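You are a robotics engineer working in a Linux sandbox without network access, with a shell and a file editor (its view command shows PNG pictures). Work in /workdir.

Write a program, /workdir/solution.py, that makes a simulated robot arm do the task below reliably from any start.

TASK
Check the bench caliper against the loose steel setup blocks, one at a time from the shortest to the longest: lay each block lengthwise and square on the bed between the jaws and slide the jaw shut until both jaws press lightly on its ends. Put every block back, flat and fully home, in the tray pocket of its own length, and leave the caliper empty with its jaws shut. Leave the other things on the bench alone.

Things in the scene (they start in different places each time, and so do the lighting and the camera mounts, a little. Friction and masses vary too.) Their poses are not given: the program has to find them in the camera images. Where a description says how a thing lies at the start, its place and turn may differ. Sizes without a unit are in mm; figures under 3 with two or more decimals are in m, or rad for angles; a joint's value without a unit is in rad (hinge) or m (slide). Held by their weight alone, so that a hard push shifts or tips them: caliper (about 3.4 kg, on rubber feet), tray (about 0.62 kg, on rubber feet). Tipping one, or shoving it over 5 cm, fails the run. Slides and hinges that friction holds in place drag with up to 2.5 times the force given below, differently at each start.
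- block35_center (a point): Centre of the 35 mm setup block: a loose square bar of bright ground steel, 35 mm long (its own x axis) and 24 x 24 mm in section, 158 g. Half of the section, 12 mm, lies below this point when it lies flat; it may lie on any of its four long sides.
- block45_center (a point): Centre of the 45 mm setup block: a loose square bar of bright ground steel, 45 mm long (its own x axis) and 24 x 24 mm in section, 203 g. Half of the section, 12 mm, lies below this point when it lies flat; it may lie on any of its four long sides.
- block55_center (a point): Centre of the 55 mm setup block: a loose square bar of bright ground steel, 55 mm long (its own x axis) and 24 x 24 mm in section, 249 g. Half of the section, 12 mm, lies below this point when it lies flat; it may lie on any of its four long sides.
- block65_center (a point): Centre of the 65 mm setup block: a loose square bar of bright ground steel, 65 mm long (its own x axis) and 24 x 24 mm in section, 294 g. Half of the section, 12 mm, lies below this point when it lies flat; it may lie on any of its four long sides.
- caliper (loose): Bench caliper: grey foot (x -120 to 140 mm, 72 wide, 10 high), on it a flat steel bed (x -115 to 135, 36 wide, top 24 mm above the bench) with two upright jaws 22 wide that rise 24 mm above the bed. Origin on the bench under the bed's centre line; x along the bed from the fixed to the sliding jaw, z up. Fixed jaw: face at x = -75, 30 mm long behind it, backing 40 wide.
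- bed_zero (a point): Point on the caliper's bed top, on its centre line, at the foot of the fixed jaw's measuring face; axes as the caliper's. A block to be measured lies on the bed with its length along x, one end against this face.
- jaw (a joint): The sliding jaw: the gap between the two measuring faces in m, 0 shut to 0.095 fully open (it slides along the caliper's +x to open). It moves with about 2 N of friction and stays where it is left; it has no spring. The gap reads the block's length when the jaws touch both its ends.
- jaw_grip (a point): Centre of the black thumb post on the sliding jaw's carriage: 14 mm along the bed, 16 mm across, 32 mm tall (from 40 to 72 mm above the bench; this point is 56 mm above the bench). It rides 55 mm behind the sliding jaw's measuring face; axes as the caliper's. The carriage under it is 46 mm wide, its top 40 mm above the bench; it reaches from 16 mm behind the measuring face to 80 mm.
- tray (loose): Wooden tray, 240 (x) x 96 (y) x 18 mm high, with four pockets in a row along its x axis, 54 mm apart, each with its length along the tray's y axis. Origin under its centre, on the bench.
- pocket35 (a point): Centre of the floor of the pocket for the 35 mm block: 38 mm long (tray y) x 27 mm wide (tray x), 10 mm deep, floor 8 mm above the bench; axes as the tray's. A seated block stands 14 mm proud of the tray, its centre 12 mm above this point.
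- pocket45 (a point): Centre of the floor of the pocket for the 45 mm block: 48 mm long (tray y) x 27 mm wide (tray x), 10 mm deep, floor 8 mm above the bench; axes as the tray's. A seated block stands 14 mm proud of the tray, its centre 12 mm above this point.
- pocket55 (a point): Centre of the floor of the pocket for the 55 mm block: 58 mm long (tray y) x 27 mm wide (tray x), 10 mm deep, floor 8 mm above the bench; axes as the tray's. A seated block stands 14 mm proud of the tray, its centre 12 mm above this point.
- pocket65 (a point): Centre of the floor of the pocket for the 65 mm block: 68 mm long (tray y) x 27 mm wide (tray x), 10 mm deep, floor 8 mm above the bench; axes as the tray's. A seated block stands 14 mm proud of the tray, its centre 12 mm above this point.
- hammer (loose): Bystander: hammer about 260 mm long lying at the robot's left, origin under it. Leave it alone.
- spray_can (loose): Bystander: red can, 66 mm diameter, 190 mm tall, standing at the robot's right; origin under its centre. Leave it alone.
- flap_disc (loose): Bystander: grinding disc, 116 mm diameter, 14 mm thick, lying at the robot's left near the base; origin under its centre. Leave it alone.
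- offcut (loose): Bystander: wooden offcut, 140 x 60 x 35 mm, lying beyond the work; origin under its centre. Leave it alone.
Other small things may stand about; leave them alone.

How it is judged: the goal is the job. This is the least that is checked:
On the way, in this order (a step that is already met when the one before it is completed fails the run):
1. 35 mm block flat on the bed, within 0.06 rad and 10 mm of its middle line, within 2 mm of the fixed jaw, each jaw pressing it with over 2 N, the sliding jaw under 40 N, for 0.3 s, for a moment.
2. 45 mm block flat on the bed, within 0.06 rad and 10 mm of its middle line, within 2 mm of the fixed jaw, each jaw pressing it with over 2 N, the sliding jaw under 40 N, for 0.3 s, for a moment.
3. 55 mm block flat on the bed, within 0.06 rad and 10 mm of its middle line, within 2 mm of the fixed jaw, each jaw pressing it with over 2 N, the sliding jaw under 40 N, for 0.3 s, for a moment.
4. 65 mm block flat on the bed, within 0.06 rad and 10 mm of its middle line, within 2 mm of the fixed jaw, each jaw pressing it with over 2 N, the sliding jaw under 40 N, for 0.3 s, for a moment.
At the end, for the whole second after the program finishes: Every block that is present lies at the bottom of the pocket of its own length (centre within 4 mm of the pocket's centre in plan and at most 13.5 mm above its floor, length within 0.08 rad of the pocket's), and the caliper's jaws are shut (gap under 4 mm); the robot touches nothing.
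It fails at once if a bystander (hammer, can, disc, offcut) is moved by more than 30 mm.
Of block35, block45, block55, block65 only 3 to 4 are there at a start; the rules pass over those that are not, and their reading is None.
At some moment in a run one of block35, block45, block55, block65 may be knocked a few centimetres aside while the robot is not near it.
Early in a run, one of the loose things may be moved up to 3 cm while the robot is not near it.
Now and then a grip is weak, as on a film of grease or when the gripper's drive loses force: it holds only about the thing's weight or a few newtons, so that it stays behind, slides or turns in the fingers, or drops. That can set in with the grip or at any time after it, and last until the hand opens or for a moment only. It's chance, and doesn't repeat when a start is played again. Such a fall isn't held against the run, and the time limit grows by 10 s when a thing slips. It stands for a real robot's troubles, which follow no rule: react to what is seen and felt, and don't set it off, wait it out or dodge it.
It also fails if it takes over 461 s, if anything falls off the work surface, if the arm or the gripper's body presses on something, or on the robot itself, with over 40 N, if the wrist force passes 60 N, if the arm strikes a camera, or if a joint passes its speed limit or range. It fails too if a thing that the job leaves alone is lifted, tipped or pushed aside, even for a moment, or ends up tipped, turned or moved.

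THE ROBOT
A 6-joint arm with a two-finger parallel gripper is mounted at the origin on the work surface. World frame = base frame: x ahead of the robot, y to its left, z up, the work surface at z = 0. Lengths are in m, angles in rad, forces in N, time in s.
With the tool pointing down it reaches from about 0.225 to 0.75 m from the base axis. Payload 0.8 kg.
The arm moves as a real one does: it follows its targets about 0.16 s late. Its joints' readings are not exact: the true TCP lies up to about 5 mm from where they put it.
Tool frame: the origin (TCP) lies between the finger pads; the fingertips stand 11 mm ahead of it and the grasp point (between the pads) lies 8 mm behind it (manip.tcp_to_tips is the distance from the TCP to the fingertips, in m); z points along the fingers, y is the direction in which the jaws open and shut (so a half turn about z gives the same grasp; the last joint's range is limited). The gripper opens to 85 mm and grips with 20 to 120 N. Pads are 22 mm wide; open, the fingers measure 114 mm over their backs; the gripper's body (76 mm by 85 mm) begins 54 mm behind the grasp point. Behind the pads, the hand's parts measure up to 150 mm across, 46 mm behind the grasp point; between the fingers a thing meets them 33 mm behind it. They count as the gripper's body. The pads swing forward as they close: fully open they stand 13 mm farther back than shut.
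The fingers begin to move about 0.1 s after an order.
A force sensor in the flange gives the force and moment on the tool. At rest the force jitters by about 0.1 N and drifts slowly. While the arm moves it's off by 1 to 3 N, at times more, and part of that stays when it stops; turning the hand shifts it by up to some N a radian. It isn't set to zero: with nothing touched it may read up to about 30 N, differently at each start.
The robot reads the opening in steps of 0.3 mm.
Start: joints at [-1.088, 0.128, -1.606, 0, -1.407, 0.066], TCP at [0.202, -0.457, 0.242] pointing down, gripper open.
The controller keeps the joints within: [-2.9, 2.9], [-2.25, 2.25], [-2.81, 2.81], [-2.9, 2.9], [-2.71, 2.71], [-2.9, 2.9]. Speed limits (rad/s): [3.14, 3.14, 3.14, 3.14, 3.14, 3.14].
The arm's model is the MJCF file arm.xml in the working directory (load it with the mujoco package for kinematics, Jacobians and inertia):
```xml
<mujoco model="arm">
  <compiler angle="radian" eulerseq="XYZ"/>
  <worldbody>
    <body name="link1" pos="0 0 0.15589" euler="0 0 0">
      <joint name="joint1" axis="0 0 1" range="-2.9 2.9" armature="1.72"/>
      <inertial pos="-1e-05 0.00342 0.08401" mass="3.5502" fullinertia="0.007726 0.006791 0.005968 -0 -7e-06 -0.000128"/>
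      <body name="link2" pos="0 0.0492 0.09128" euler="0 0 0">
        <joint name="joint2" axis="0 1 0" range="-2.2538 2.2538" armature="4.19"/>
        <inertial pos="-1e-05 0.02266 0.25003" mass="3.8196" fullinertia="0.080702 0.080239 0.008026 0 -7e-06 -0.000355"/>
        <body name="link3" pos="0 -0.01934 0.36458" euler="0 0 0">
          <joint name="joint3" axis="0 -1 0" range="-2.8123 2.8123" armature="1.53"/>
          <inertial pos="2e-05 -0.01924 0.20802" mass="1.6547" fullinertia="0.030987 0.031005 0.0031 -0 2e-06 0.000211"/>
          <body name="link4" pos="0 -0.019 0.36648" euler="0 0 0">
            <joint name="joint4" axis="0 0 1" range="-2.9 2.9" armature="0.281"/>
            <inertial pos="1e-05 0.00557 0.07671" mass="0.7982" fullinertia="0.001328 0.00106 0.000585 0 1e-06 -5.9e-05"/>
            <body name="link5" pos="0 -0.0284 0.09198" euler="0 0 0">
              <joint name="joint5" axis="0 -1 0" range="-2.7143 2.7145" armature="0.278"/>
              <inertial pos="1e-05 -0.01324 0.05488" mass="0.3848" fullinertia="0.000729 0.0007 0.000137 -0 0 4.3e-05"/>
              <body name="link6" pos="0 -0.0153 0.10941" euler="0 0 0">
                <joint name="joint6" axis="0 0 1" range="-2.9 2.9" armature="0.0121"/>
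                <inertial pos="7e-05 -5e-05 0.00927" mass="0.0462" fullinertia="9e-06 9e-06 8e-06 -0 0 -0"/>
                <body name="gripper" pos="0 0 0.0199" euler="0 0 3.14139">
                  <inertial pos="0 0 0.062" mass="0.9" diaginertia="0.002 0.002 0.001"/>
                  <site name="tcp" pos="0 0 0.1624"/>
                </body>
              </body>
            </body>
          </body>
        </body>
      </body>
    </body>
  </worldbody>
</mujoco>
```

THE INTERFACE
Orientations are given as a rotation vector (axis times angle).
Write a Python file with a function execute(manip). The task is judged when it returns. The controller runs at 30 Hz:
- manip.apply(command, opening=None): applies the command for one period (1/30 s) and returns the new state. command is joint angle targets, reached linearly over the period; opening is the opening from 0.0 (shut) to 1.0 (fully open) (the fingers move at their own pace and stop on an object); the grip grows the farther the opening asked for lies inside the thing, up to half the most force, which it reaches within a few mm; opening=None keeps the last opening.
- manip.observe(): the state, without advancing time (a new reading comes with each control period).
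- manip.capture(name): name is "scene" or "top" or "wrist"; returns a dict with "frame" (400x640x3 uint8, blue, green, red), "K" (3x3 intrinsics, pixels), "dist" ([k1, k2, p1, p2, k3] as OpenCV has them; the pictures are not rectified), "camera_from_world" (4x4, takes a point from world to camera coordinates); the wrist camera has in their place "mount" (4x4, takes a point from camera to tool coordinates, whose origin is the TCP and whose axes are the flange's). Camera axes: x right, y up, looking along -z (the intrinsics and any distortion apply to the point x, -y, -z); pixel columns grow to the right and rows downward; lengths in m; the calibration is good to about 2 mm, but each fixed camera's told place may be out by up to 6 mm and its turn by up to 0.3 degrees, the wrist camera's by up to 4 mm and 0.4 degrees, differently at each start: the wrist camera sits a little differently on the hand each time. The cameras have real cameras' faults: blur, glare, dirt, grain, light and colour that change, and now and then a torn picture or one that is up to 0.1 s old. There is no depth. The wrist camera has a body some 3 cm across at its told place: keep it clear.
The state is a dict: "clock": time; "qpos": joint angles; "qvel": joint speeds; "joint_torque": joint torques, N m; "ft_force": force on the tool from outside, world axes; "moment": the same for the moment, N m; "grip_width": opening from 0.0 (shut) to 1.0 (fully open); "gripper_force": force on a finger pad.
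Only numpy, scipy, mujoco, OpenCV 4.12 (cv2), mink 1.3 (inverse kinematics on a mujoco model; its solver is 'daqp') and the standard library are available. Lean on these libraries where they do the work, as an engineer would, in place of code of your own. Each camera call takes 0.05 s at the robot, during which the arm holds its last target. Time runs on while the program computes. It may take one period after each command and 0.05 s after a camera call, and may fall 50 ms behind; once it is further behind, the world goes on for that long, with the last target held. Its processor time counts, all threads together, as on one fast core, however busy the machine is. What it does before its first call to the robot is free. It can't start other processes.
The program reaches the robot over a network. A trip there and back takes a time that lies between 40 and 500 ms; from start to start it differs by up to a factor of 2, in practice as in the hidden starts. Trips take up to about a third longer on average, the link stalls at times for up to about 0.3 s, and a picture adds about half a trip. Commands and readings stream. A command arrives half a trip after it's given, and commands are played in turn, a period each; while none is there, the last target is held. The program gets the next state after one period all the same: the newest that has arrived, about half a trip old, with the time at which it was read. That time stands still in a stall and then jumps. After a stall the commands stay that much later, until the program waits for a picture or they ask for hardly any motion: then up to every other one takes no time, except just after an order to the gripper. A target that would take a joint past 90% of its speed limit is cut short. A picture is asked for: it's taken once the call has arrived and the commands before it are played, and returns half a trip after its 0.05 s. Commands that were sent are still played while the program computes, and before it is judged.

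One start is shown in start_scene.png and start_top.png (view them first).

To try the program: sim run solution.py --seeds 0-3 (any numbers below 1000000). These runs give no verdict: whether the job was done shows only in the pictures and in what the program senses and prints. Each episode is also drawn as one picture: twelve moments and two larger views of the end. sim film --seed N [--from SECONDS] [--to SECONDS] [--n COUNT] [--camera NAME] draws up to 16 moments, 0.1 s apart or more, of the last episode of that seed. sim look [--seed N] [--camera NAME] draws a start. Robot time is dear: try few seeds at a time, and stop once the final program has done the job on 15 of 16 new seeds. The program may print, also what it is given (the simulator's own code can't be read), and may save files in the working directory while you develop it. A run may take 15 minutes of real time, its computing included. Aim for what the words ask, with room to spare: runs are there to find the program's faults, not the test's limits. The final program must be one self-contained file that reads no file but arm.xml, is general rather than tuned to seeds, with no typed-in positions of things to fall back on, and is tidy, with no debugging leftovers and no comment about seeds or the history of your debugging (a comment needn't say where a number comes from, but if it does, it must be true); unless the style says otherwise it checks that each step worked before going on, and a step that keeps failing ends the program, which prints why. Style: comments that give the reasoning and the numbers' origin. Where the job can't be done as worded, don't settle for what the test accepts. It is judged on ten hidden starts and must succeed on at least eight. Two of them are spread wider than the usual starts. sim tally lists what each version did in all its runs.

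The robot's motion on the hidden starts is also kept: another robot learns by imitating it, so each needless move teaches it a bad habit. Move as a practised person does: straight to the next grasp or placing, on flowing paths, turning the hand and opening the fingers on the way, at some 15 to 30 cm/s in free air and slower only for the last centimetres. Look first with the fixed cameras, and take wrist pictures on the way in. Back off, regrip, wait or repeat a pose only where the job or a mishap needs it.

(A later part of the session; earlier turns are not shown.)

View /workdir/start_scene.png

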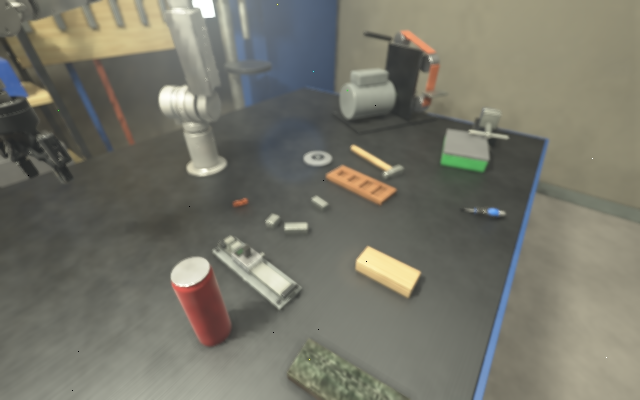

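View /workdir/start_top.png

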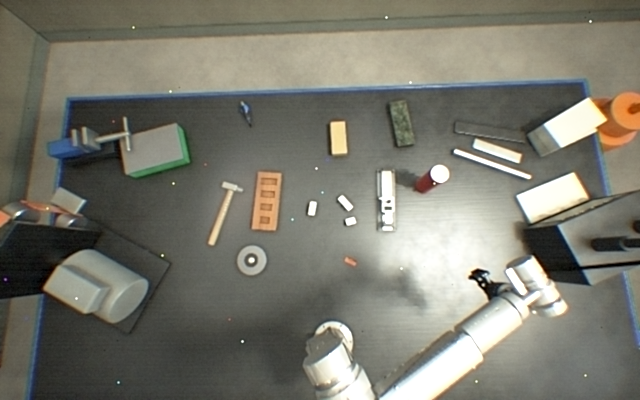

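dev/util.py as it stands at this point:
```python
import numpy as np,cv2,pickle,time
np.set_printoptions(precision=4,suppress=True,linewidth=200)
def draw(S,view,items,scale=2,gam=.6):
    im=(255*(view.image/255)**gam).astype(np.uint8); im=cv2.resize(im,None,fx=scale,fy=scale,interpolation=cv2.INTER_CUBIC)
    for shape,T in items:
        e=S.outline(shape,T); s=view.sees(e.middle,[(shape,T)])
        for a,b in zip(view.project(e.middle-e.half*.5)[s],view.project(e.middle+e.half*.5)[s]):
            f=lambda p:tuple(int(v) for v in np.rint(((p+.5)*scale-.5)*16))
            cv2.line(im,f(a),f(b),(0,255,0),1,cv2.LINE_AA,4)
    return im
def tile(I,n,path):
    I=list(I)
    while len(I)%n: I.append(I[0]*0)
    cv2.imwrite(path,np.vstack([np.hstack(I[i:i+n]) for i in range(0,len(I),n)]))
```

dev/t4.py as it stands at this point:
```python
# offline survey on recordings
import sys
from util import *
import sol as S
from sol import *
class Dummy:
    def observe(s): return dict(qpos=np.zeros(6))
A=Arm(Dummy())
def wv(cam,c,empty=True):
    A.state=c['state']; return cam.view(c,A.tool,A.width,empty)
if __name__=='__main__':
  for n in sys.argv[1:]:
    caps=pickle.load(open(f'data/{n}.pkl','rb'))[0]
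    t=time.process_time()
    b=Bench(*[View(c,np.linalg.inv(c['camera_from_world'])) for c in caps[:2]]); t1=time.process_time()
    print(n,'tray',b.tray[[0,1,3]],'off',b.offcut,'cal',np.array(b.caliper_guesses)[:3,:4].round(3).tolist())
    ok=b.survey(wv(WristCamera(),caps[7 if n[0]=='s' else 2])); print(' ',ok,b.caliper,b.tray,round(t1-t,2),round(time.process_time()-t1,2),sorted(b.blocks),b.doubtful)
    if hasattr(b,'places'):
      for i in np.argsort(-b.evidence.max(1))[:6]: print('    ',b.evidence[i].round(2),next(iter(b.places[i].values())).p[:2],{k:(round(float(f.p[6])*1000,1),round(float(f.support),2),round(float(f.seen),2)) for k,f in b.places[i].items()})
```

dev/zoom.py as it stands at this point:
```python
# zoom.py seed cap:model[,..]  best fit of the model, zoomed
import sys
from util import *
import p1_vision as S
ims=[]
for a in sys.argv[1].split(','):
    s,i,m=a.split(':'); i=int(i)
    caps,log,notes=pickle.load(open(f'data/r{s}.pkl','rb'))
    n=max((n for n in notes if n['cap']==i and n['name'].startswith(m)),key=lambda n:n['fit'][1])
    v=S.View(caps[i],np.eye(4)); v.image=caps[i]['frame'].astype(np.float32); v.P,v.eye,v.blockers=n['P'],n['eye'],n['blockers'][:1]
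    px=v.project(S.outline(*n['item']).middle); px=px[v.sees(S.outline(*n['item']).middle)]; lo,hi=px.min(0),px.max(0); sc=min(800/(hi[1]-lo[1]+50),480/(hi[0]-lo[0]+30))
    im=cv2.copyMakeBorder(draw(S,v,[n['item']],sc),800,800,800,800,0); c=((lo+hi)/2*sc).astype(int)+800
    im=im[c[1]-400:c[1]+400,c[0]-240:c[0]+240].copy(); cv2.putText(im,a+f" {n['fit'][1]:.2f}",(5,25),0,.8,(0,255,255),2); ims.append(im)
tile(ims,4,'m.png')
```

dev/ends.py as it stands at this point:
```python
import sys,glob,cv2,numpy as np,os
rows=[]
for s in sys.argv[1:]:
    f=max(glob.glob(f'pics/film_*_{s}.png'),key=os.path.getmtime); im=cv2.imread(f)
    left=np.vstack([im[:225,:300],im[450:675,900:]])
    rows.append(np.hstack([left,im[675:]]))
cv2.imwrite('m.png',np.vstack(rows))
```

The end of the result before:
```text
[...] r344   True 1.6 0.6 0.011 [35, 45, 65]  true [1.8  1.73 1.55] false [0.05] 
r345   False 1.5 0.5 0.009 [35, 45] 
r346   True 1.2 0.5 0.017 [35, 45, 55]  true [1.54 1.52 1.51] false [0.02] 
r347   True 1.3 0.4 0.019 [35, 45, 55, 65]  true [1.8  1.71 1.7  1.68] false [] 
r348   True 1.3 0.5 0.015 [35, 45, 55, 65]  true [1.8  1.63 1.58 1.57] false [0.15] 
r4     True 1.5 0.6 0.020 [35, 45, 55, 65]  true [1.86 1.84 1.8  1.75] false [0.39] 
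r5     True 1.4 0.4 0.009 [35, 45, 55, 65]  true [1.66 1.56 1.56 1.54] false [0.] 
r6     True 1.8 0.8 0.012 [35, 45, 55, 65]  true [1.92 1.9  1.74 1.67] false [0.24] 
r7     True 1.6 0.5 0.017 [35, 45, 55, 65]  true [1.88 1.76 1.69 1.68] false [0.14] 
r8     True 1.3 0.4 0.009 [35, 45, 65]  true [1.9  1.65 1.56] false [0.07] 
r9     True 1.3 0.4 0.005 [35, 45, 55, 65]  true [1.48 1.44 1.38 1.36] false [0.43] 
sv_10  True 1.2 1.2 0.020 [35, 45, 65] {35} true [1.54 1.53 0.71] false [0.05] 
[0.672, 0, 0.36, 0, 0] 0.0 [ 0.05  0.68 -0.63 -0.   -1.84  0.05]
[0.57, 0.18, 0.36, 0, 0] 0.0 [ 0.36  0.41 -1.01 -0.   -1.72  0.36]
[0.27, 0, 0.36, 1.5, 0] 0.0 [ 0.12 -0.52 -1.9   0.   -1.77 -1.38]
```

```bash
cd /workdir && cat > dev/t16.py <<'P'
import glob
from util import *
from sol import *
from t4 import wv
from multiprocessing import Pool
def one(f):
    caps=pickle.load(open(f,'rb'))[0]; b=Bench(*[View(c,np.linalg.inv(c['camera_from_world'])) for c in caps[:2]]); L=[]
    acc=b.accept; b.accept=lambda v,fit:(L.append(fit),acc(v,fit))[1]
    b.survey(wv(WristCamera(),caps[2])); return (f,*[round(float(x),2) for k in L for x in (k.support,k.seen,k.p[3])],round(float(b.gap),3))
R=Pool(6).map(one,sorted(glob.glob('data/r[0-9]*.pkl')))
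for k in (1,4): print(*sorted(R,key=lambda r:r[k])[:6],sep='\n'); print()
print(max(abs(r[3]) for r in R),max(abs(r[6]) for r in R))
P
python dev/t16.py; python dev/zoom.py 330:2:cal,333:2:cal
```

View /workdir/m.png

```text
('data/r304.pkl', 0.73, 0.8, 0.05, 0.88, 0.76, -0.19, 0.023)
('data/r101.pkl', 0.75, 0.79, 0.05, 0.93, 0.69, -0.05, 0.088)
('data/r306.pkl', 0.75, 0.77, 0.15, 0.77, 0.83, -0.19, 0.05)
('data/r333.pkl', 0.75, 0.61, 0.13, 0.75, 0.83, 0.03, 0.022)
('data/r9.pkl', 0.77, 0.78, 0.12, 0.85, 0.83, 0.16, 0.083)
('data/r318.pkl', 0.78, 0.64, -0.16, 0.88, 0.83, -0.0, 0.022)

('data/r331.pkl', 0.82, 0.73, -0.07, 0.72, 0.56, 0.09, 0.087)
('data/r333.pkl', 0.75, 0.61, 0.13, 0.75, 0.83, 0.03, 0.022)
('data/r305.pkl', 0.81, 0.76, 0.03, 0.77, 0.83, 0.02, 0.084)
('data/r306.pkl', 0.75, 0.77, 0.15, 0.77, 0.83, -0.19, 0.05)
('data/r314.pkl', 0.8, 0.63, 0.04, 0.77, 0.83, -0.09, 0.056)
('data/r341.pkl', 0.83, 0.51, 0.17, 0.78, 0.8, 0.17, 0.025)

0.19 0.2
```

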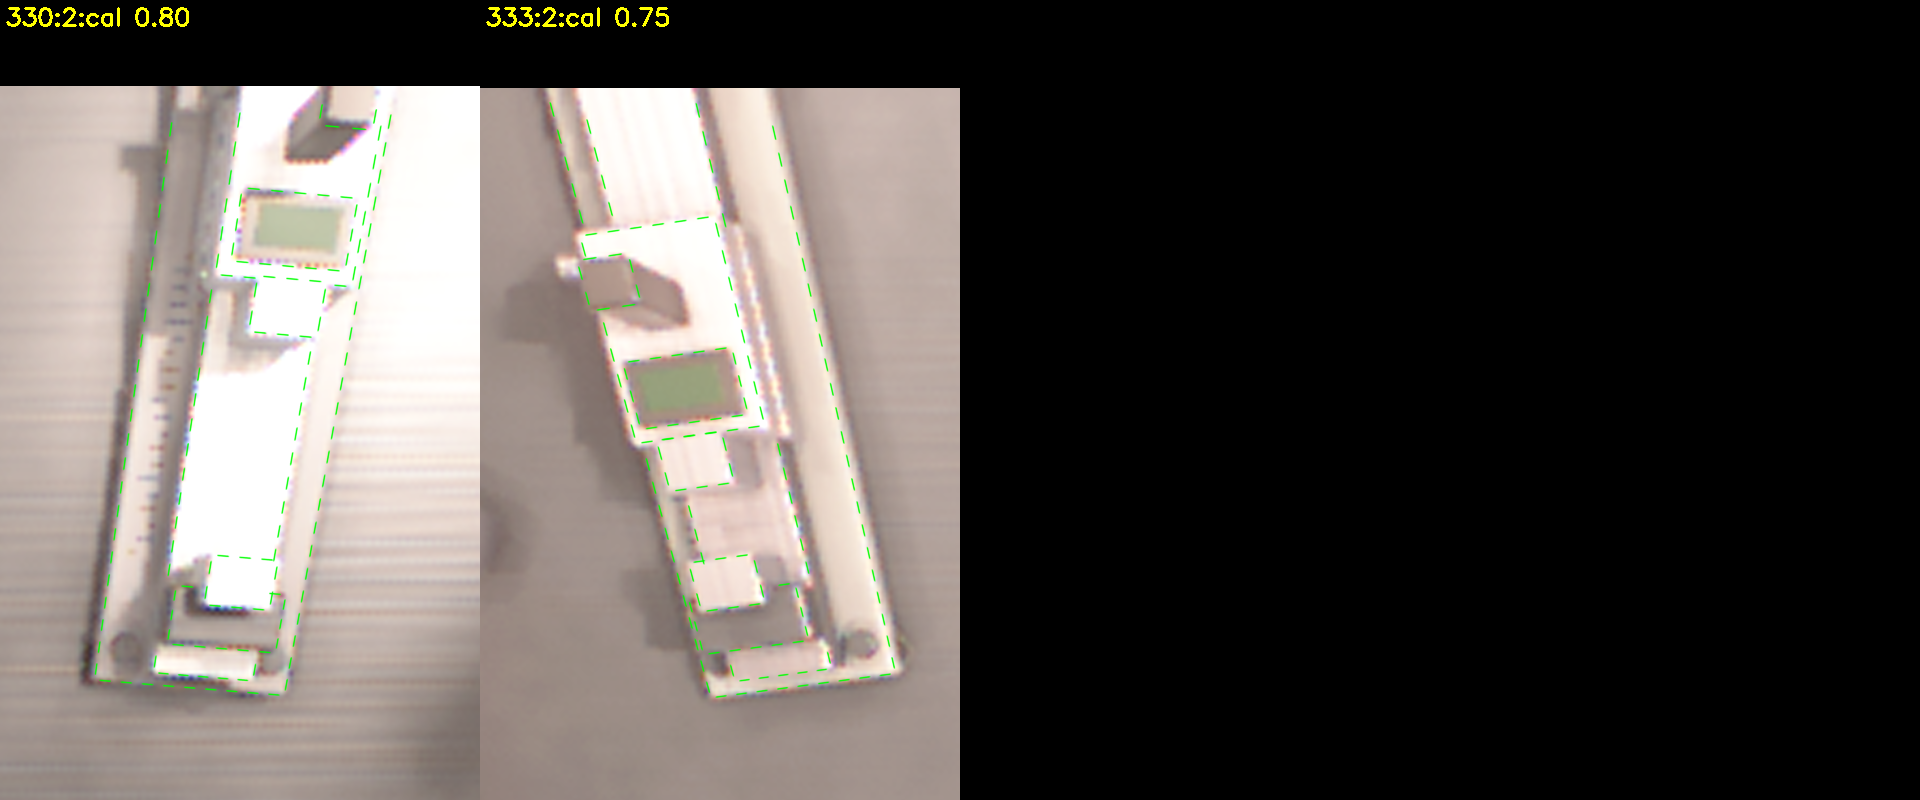

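```bash
cd /workdir && sed -n '/^class Bench/,/def gap/p;/def propose_blocks/,/def fit_block/p' solution.py; md5sum solution.py; sim run solution.py --seeds 400-403 2>&1 | tee dev/final4.txt; python dev/ends.py 400 401 402 403
```

View /workdir/m.png

```text
class Bench:
    """Poses of caliper, tray, blocks and offcut, in the frame the joint readings give.

    That frame is up to 5 mm off, but by nearly the same amount over a short
    move, so a thing seen by the wrist camera just before is met accurately.
    """

    def __init__(self, top, scene):
        fixed = [top, scene]
        self.blocks = {}       # size -> block_model parameters
        self.upright = set()   # blocks that came to stand on end
        self.doubtful = set()  # blocks that the first pictures did not prove
        self.refuted = []      # places where the fingers found no block
        self.level = 0.0       # the bench's height, which is the same all over within 1 mm
        self.levels_seen = []
        yaws = np.arange(-np.pi / 2, np.pi / 2, 0.07)
        taken = []  # each thing found, and 3 cm around it, is left out of the next searches

        def find_wooden(shape, centre, radius, planes):
            _, x, y, yaw, _ = search(fixed, [shape], centre, radius, yaws, 0.006, planes=planes,
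                                     avoid=taken)[0]
            taken.append(footprint(shape, pose(x, y, 0, yaw), 0.03))
            return np.array([x, y, 0, yaw])

        self.tray = np.r_[find_wooden(tray_shape()[:1], FRONT, 0.42, ["wood"]), 0, 0]
        # The task puts the hammer at the left and the offcut beyond the work. Glare
        # bleaches their pale wood, so their brightness has a say too.
        handle = find_wooden(HANDLE, FRONT + [0, 0.4], 0.24, ["wood", "red"])
        self.offcut = find_wooden(OFFCUT, FRONT + [0.3, 0], 0.24, ["wood", "red"])
        # Either half of the hammer's steel head would pass for a block. It reaches 3 cm
        # beyond the handle, may be moved by 3 cm, and these cameras err by 1 cm.
        self.hammer_zone = footprint(HANDLE, pose(*handle), 0.07)
        # The caliper is grey like the bench, so the wrist camera has the last word.
        self.caliper_guesses = [np.array([x, y, 0, yaw, 0, 0, MAX_GAP / 2]) for _, x, y, yaw, _ in
                                search(fixed, [caliper_shape(0)[:2]], FRONT, 0.4, yaws, 0.005,
                                       planes=["blue"], count=6, apart=0.05, avoid=taken)]
        self.caliper = self.caliper_guesses[0]
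        self.proposals = [self.propose_blocks(view) for view in fixed]

    @property
    def gap(self):
    def propose_blocks(self, view):
        """Fits of whatever looks like a block on the bench, within the arm's reach."""
        z = self.level + SIDE / 2
        taken = [self.hammer_zone] + [footprint(*thing, 0.005) for thing in self.furniture()]

        def refine(start):
            sigma = [0.004, 0.004, FIXED, 0.1, FIXED, FIXED, 0.012, 0.002 * view.eye[2]]
            return fit_model(view, block_model, start, sigma, (3, 2, 2))

        fits = []
        for _, x, y, yaw, i in search([view], [block_shape(s) for s in SIZES], FRONT, 0.34,
                                      HALF_TURN, 0.003, z, count=20, avoid=taken):
            fit = refine(level_block(x, y, z, yaw, SIZES[i]))
            if 0.7 < merit(fit) < 0.93:  # one end may have been missed: try the next length
                longer = [level_block(*transform(pose(*fit.p[:4]), [shift, 0, 0]), fit.p[3],
                                      fit.p[6] / MM + 10) for shift in (-0.005, 0.005)]
                fit = stay_or_move([fit] + [refine(start) for start in longer])
            if 0.225 < np.hypot(x, y) < 0.8 and merit(fit) > 0.7 and self.is_steel(view, fit.p):
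                fits.append(fit)
        whole = []  # a part of a block matches fairly well too, but less well than all of it
        for fit in sorted(fits, key=lambda fit: -fit.support * fit.seen):
            if clearance([fit.p[:3]], [block_model(other.p) for other in whole]) > 0.005:
                whole.append(fit)
        return whole

    def survey(self, wrist):
        """Settle the caliper and name the blocks, given a wrist picture from high up."""
        guesses = [guess + [0, 0, 0, flip, 0, 0, 0] for flip in (0, np.pi)
                   for guess in self.caliper_guesses]
        if not self.see_caliper(wrist, False, guesses=guesses):
            return False
        self.see_tray(wrist)

        def same(a, b):
            """The cameras disagree by up to 2 cm; a block may also have been moved by 3 cm."""
            twins = abs(a.p[6] - b.p[6]) < 0.004 and min(merit(a), merit(b)) > 0.85
            return np.hypot(*(a.p - b.p)[:2]) < (0.055 if twins else 0.022)

        # Glare blinds each camera in another place, so all three get a say.
        before = min(self.caliper_guesses, key=lambda p: np.hypot(*(p - self.caliper)[:2]))
        occupied = self.furniture() + [caliper_model(before)]  # the fixed cameras saw it there
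        places = []  # per place on the bench: {camera: fit}, the best camera first
        for camera, fits in enumerate([self.propose_blocks(wrist), *self.proposals]):
            for fit in fits:
                known = [place for place in places if camera not in place
                         and any(same(fit, other) for other in place.values())]
                if known:
                    known[0][camera] = fit
                elif camera == 0 or (
                        clearance([[*fit.p[:2], self.level + 0.005]], occupied) > 0.012
                        and (not wrist.sees(fit.p[None, :3]) or self.is_steel(wrist, fit.p))):
                    places.append({camera: fit})
        self.name_blocks(places)
        return len(self.blocks) >= 3

    def name_blocks(self, places):
        """Give each length to the place that the cameras' evidence suits best."""
        evidence = np.zeros((len(places), len(SIZES)))
        trust = ((1.0, 0.002), (0.7, 0.004), (0.4, 0.008))  # per camera: weight, error of a length
        for row, place in zip(evidence, places):
            for camera, fit in place.items():
                weight, error = trust[camera]
                spread = np.hypot(error, fit.sigma[6])  # large if an end is out of sight
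                miss = (np.array(SIZES) * MM - fit.p[6]) / spread
                likeness = np.exp(-0.5 * miss**2) * (error / spread)**0.5
                row += weight * (merit(fit) - 0.7) / 0.3 * likeness
        # A clear sighting from the top alone, about 0.6, is worth a look from close up:
        # a false block costs a detour, a missed one the job.
        self.blocks, self.doubtful = {}, set()
        for row, column in zip(*linear_sum_assignment(evidence, maximize=True)):
            if evidence[row, column] > 0.48:
                size, place = SIZES[column], places[row]
                best = max(place, key=lambda camera: merit(place[camera]) - 0.1 * camera)
                x, y, _, yaw = place[best].p[:4]
                self.blocks[size] = level_block(x, y, self.level + SIDE / 2, yaw, size)
                if evidence[row, column] < 0.8:
                    self.doubtful.add(size)

    def fit_block(self, view, start, model=block_model, tilt=FIXED, rise=0.001, known=False):
ec26c59a240f3ffa7f5fb052757606c9  solution.py
seed 400: ran (92.76 s, 1.57 s of it while the program computed)
  peaks (forces smoothed over 0.04 s; joint_speed as a share of its limit): {'wrist_N': 23.54, 'joint_speed': 0.59}
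  printed:
    35 mm block: pressed between the jaws with 5.1 N.
    55 mm block: pressed between the jaws with 7.0 N.
    65 mm block: the block slipped out of the fingers.
    65 mm block: pressed between the jaws with 6.9 N.
    Checked and put away: [35, 55, 65] mm. The caliper is shut.
seed 401: ran (115.76 s, 1.52 s of it while the program computed)
  peaks (forces smoothed over 0.04 s; joint_speed as a share of its limit): {'wrist_N': 17.27, 'joint_speed': 0.56}
  printed:
    35 mm block: pressed between the jaws with 5.0 N.
    45 mm block: pressed between the jaws with 7.6 N.
    55 mm block: pressed between the jaws with 6.4 N.
    65 mm block: pressed between the jaws with 6.5 N.
    Checked and put away: [35, 45, 55, 65] mm. The caliper is shut.
seed 402: ran (122.62 s, 1.41 s of it while the program computed)
  peaks (forces smoothed over 0.04 s; joint_speed as a share of its limit): {'wrist_N': 12.23, 'joint_speed': 0.64}
  printed:
    35 mm block: the block does not lie square on the bed.
    35 mm block: pressed between the jaws with 5.4 N.
    45 mm block: pressed between the jaws with 6.1 N.
    55 mm block: the block turned or slid in the fingers.
    55 mm block: pressed between the jaws with 5.0 N.
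    65 mm block: pressed between the jaws with 5.0 N.
    Checked and put away: [35, 45, 55, 65] mm. The caliper is shut.
seed 403: ran (104.33 s, 1.06 s of it while the program computed)
  peaks (forces smoothed over 0.04 s; joint_speed as a share of its limit): {'wrist_N': 12.06, 'joint_speed': 0.64}
  printed:
    35 mm block: pressed between the jaws with 4.9 N.
    45 mm block: pressed between the jaws with 6.3 N.
    55 mm block: pressed between the jaws with 6.3 N.
    65 mm block: pressed between the jaws with 5.4 N.
    Checked and put away: [35, 45, 55, 65] mm. The caliper is shut.
seed 400 drawn, picture: /workdir/pics/film_86_400.png
seed 401 drawn, picture: /workdir/pics/film_86_401.png
seed 402 drawn, picture: /workdir/pics/film_86_402.png
seed 403 drawn, picture: /workdir/pics/film_86_403.png
4 run
```

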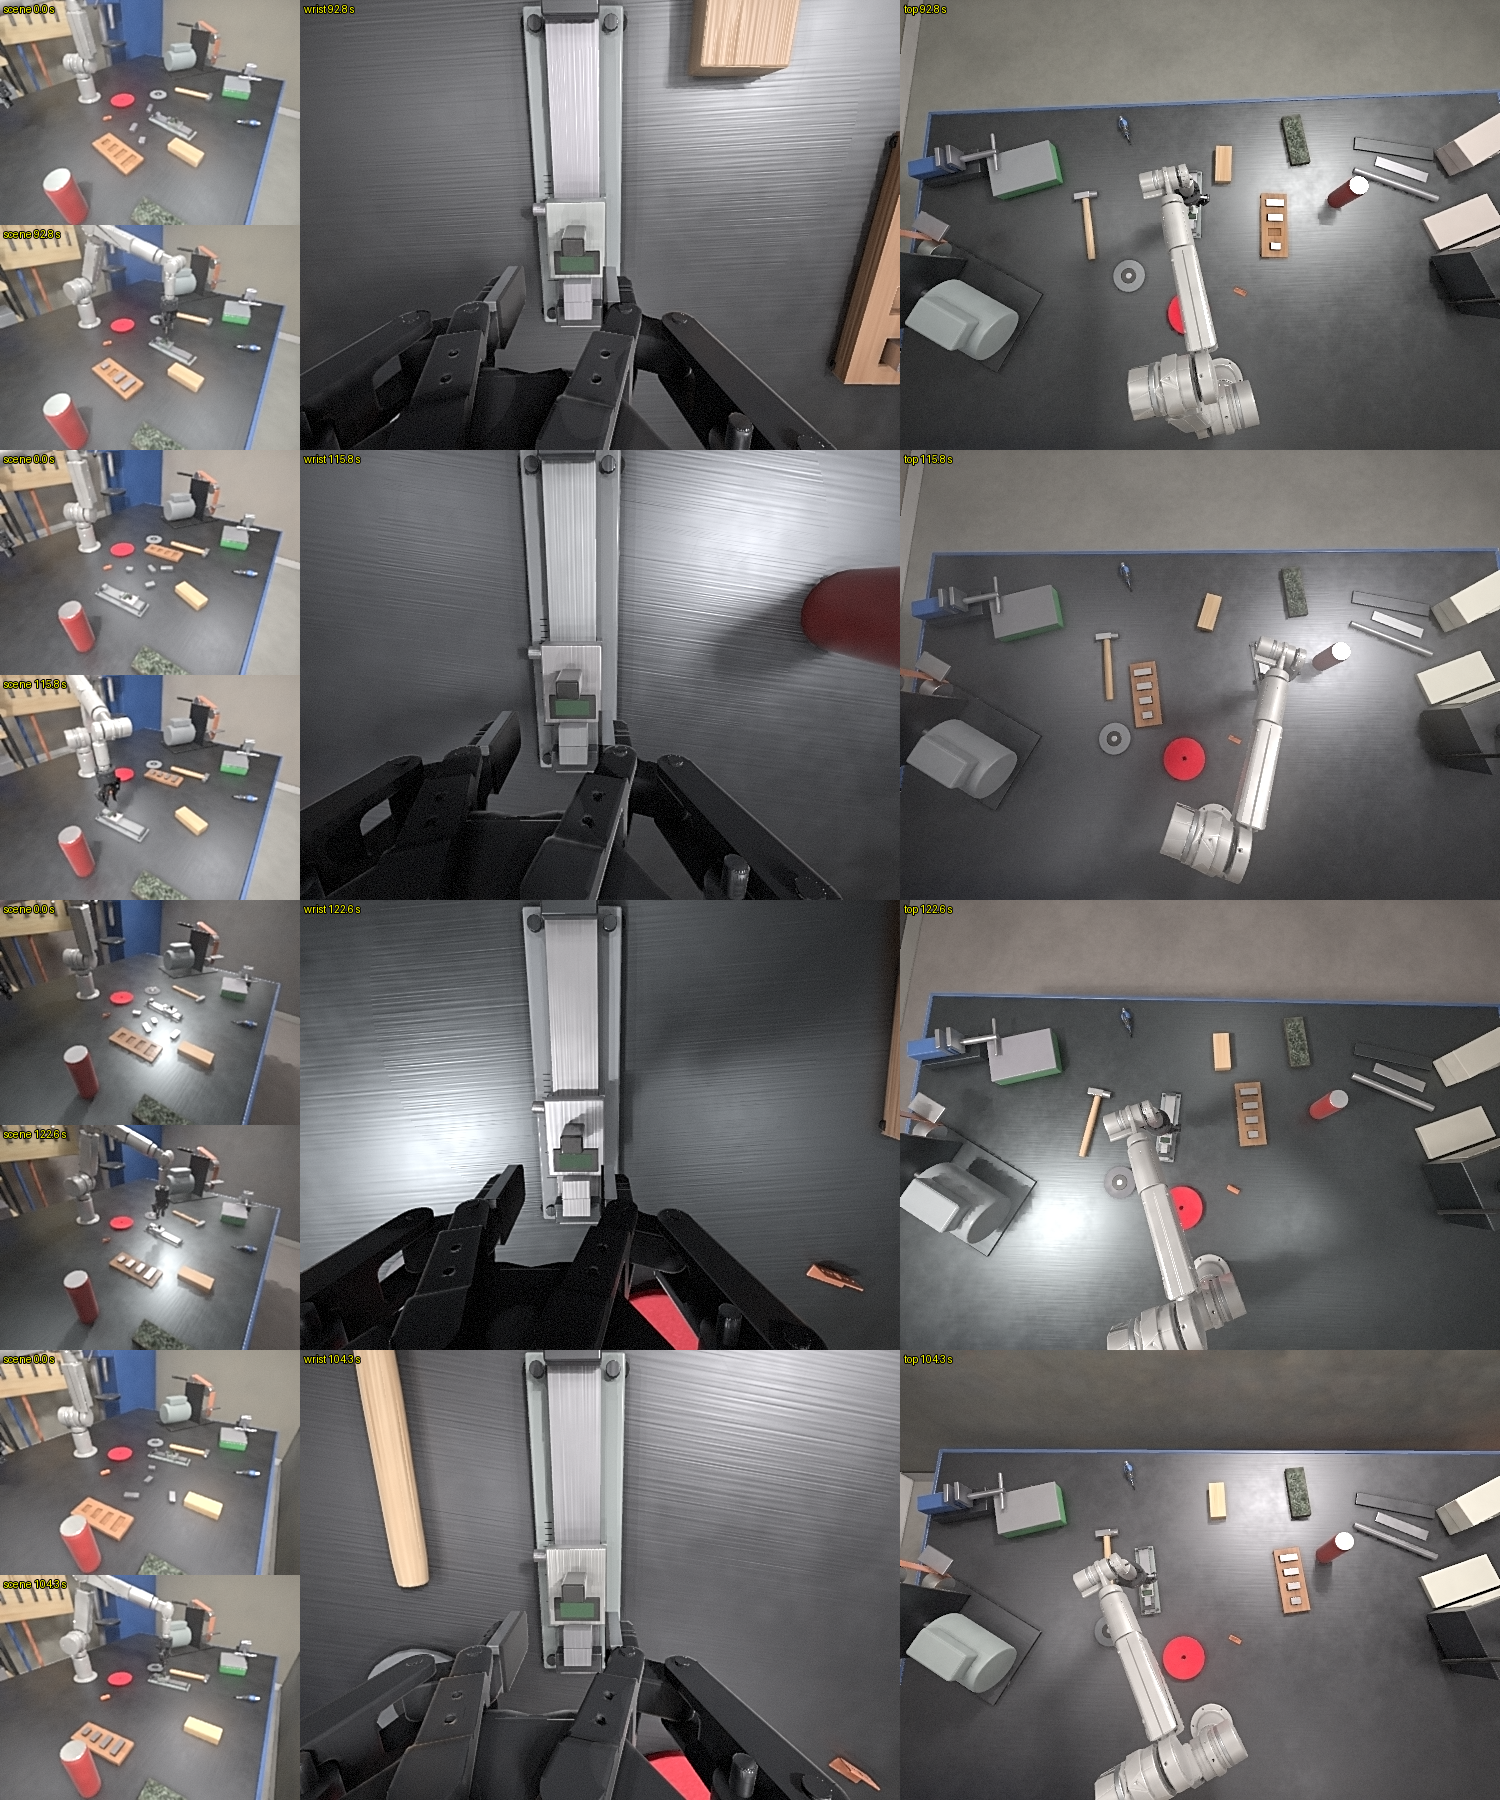

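```bash
cd /workdir && md5sum solution.py; sim run solution.py --seeds 404-407 2>&1 | tee -a dev/final4.txt; python dev/ends.py 404 405 406 407; sim film --seed 402 --from 8 --to 30 --n 16 --camera wrist; cp $(ls -t pics/part_*_402.png | head -1) m0.png
```

View /workdir/m.png

View /workdir/m0.png

```text
ec26c59a240f3ffa7f5fb052757606c9  solution.py
seed 404: ran (101.62 s, 1.45 s of it while the program computed)
  peaks (forces smoothed over 0.04 s; joint_speed as a share of its limit): {'wrist_N': 19.44, 'joint_speed': 0.38}
  printed:
    35 mm block: pressed between the jaws with 4.6 N.
    55 mm block: pressed between the jaws with 4.7 N.
    65 mm block: pressed between the jaws with 5.1 N.
    Checked and put away: [35, 55, 65] mm. The caliper is shut.
seed 405: ran (104.57 s, 1.75 s of it while the program computed)
  peaks (forces smoothed over 0.04 s; joint_speed as a share of its limit): {'wrist_N': 12.93, 'joint_speed': 0.62}
  printed:
    35 mm block: pressed between the jaws with 5.2 N.
    45 mm block: pressed between the jaws with 7.9 N.
    55 mm block: pressed between the jaws with 7.3 N.
    65 mm block: pressed between the jaws with 7.0 N.
    Checked and put away: [35, 45, 55, 65] mm. The caliper is shut.
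seed 406: ran (91.34 s, 1.2 s of it while the program computed)
  peaks (forces smoothed over 0.04 s; joint_speed as a share of its limit): {'wrist_N': 12.43, 'joint_speed': 0.61}
  printed:
    45 mm block: pressed between the jaws with 4.6 N.
    55 mm block: the block slipped out of the fingers.
    55 mm block: pressed between the jaws with 5.4 N.
    65 mm block: it has been moved.
    65 mm block: pressed between the jaws with 5.4 N.
    Checked and put away: [45, 55, 65] mm. The caliper is shut.
seed 407: ran (110.91 s, 2.1 s of it while the program computed)
  peaks (forces smoothed over 0.04 s; joint_speed as a share of its limit): {'wrist_N': 17.05, 'joint_speed': 0.61}
  printed:
    45 mm block: the jaw did not stop where it should.
    45 mm block: the grip on the block did not take.
    45 mm block: pressed between the jaws with 4.5 N.
    55 mm block: pressed between the jaws with 5.0 N.
    65 mm block: pressed between the jaws with 5.4 N.
    65 mm block: met an edge 9 mm above its place.
    Checked and put away: [45, 55, 65] mm. The caliper is shut.
seed 404 drawn, picture: /workdir/pics/film_90_404.png
seed 405 drawn, picture: /workdir/pics/film_90_405.png
seed 406 drawn, picture: /workdir/pics/film_90_406.png
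seed 407 drawn, picture: /workdir/pics/film_90_407.png
4 run
picture: /workdir/pics/part_2_402.png
```

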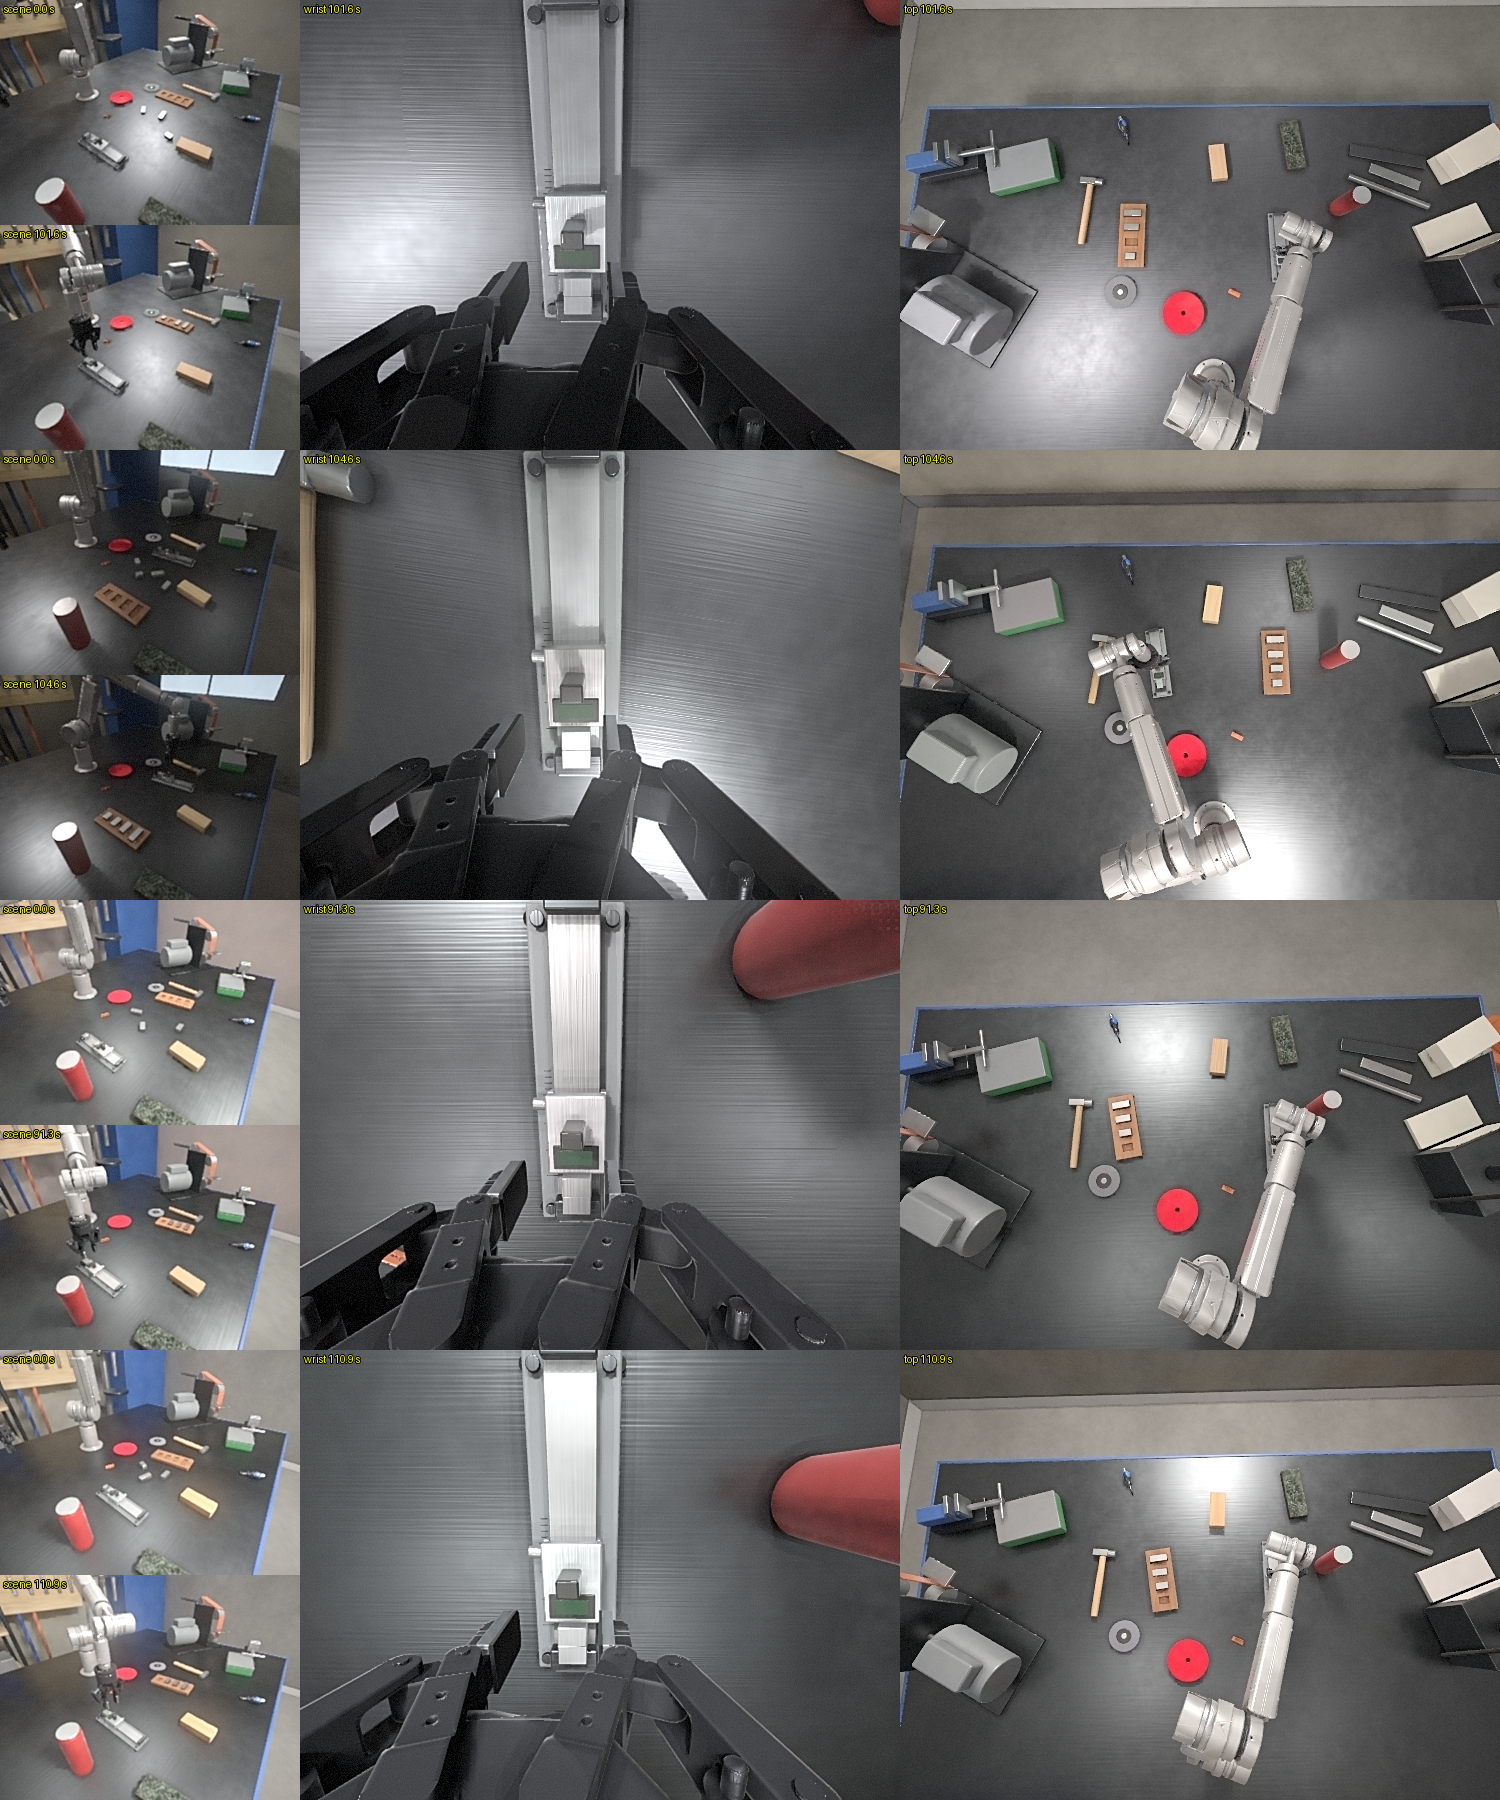

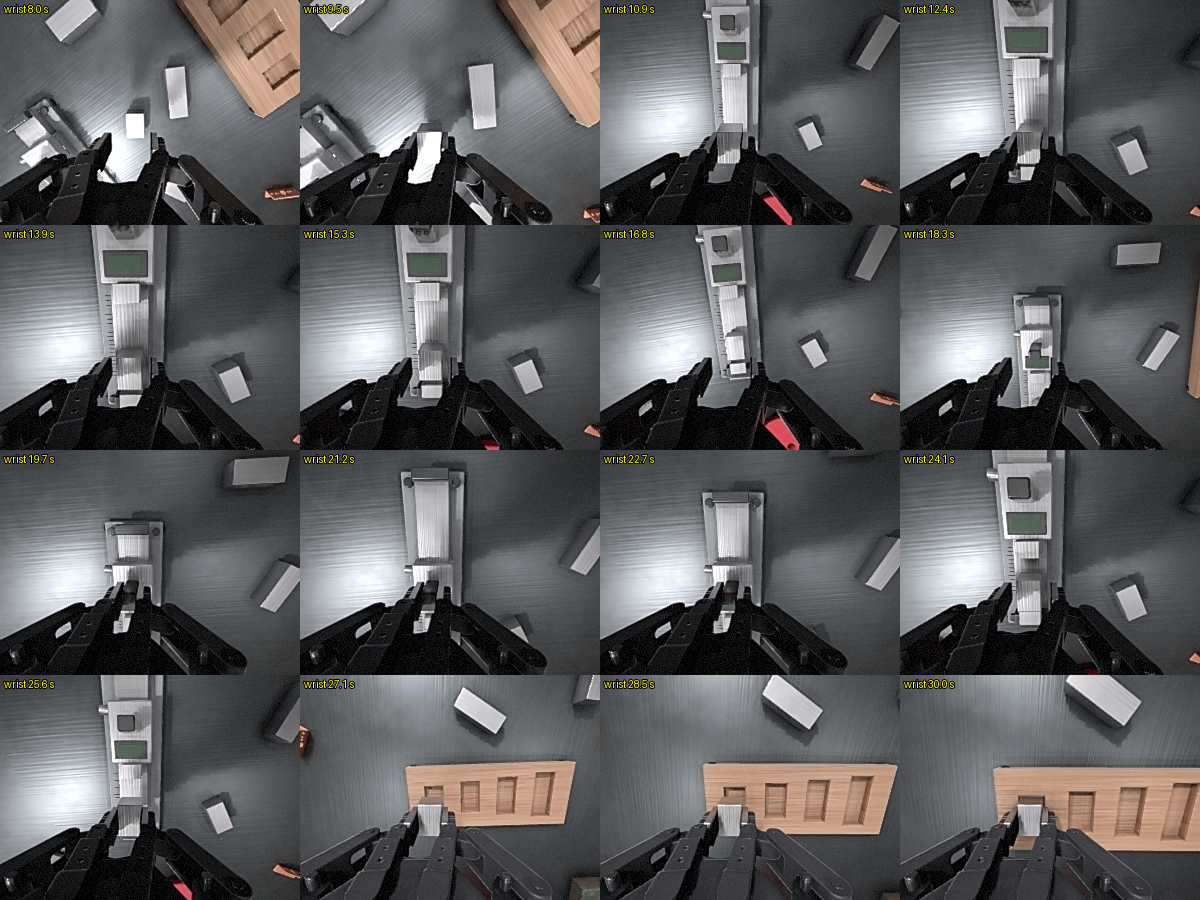

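```bash
cd /workdir && sim film --seed 407 --from 14 --to 30 --n 16 --camera wrist; cp $(ls -t pics/part_*_407.png | head -1) m0.png; sim film --seed 407 --from 31 --to 52 --n 16 --camera wrist; cp $(ls -t pics/part_*_407.png | head -1) m.png
```

View /workdir/m0.png

View /workdir/m.png

```text
picture: /workdir/pics/part_3_407.png
picture: /workdir/pics/part_4_407.png
```

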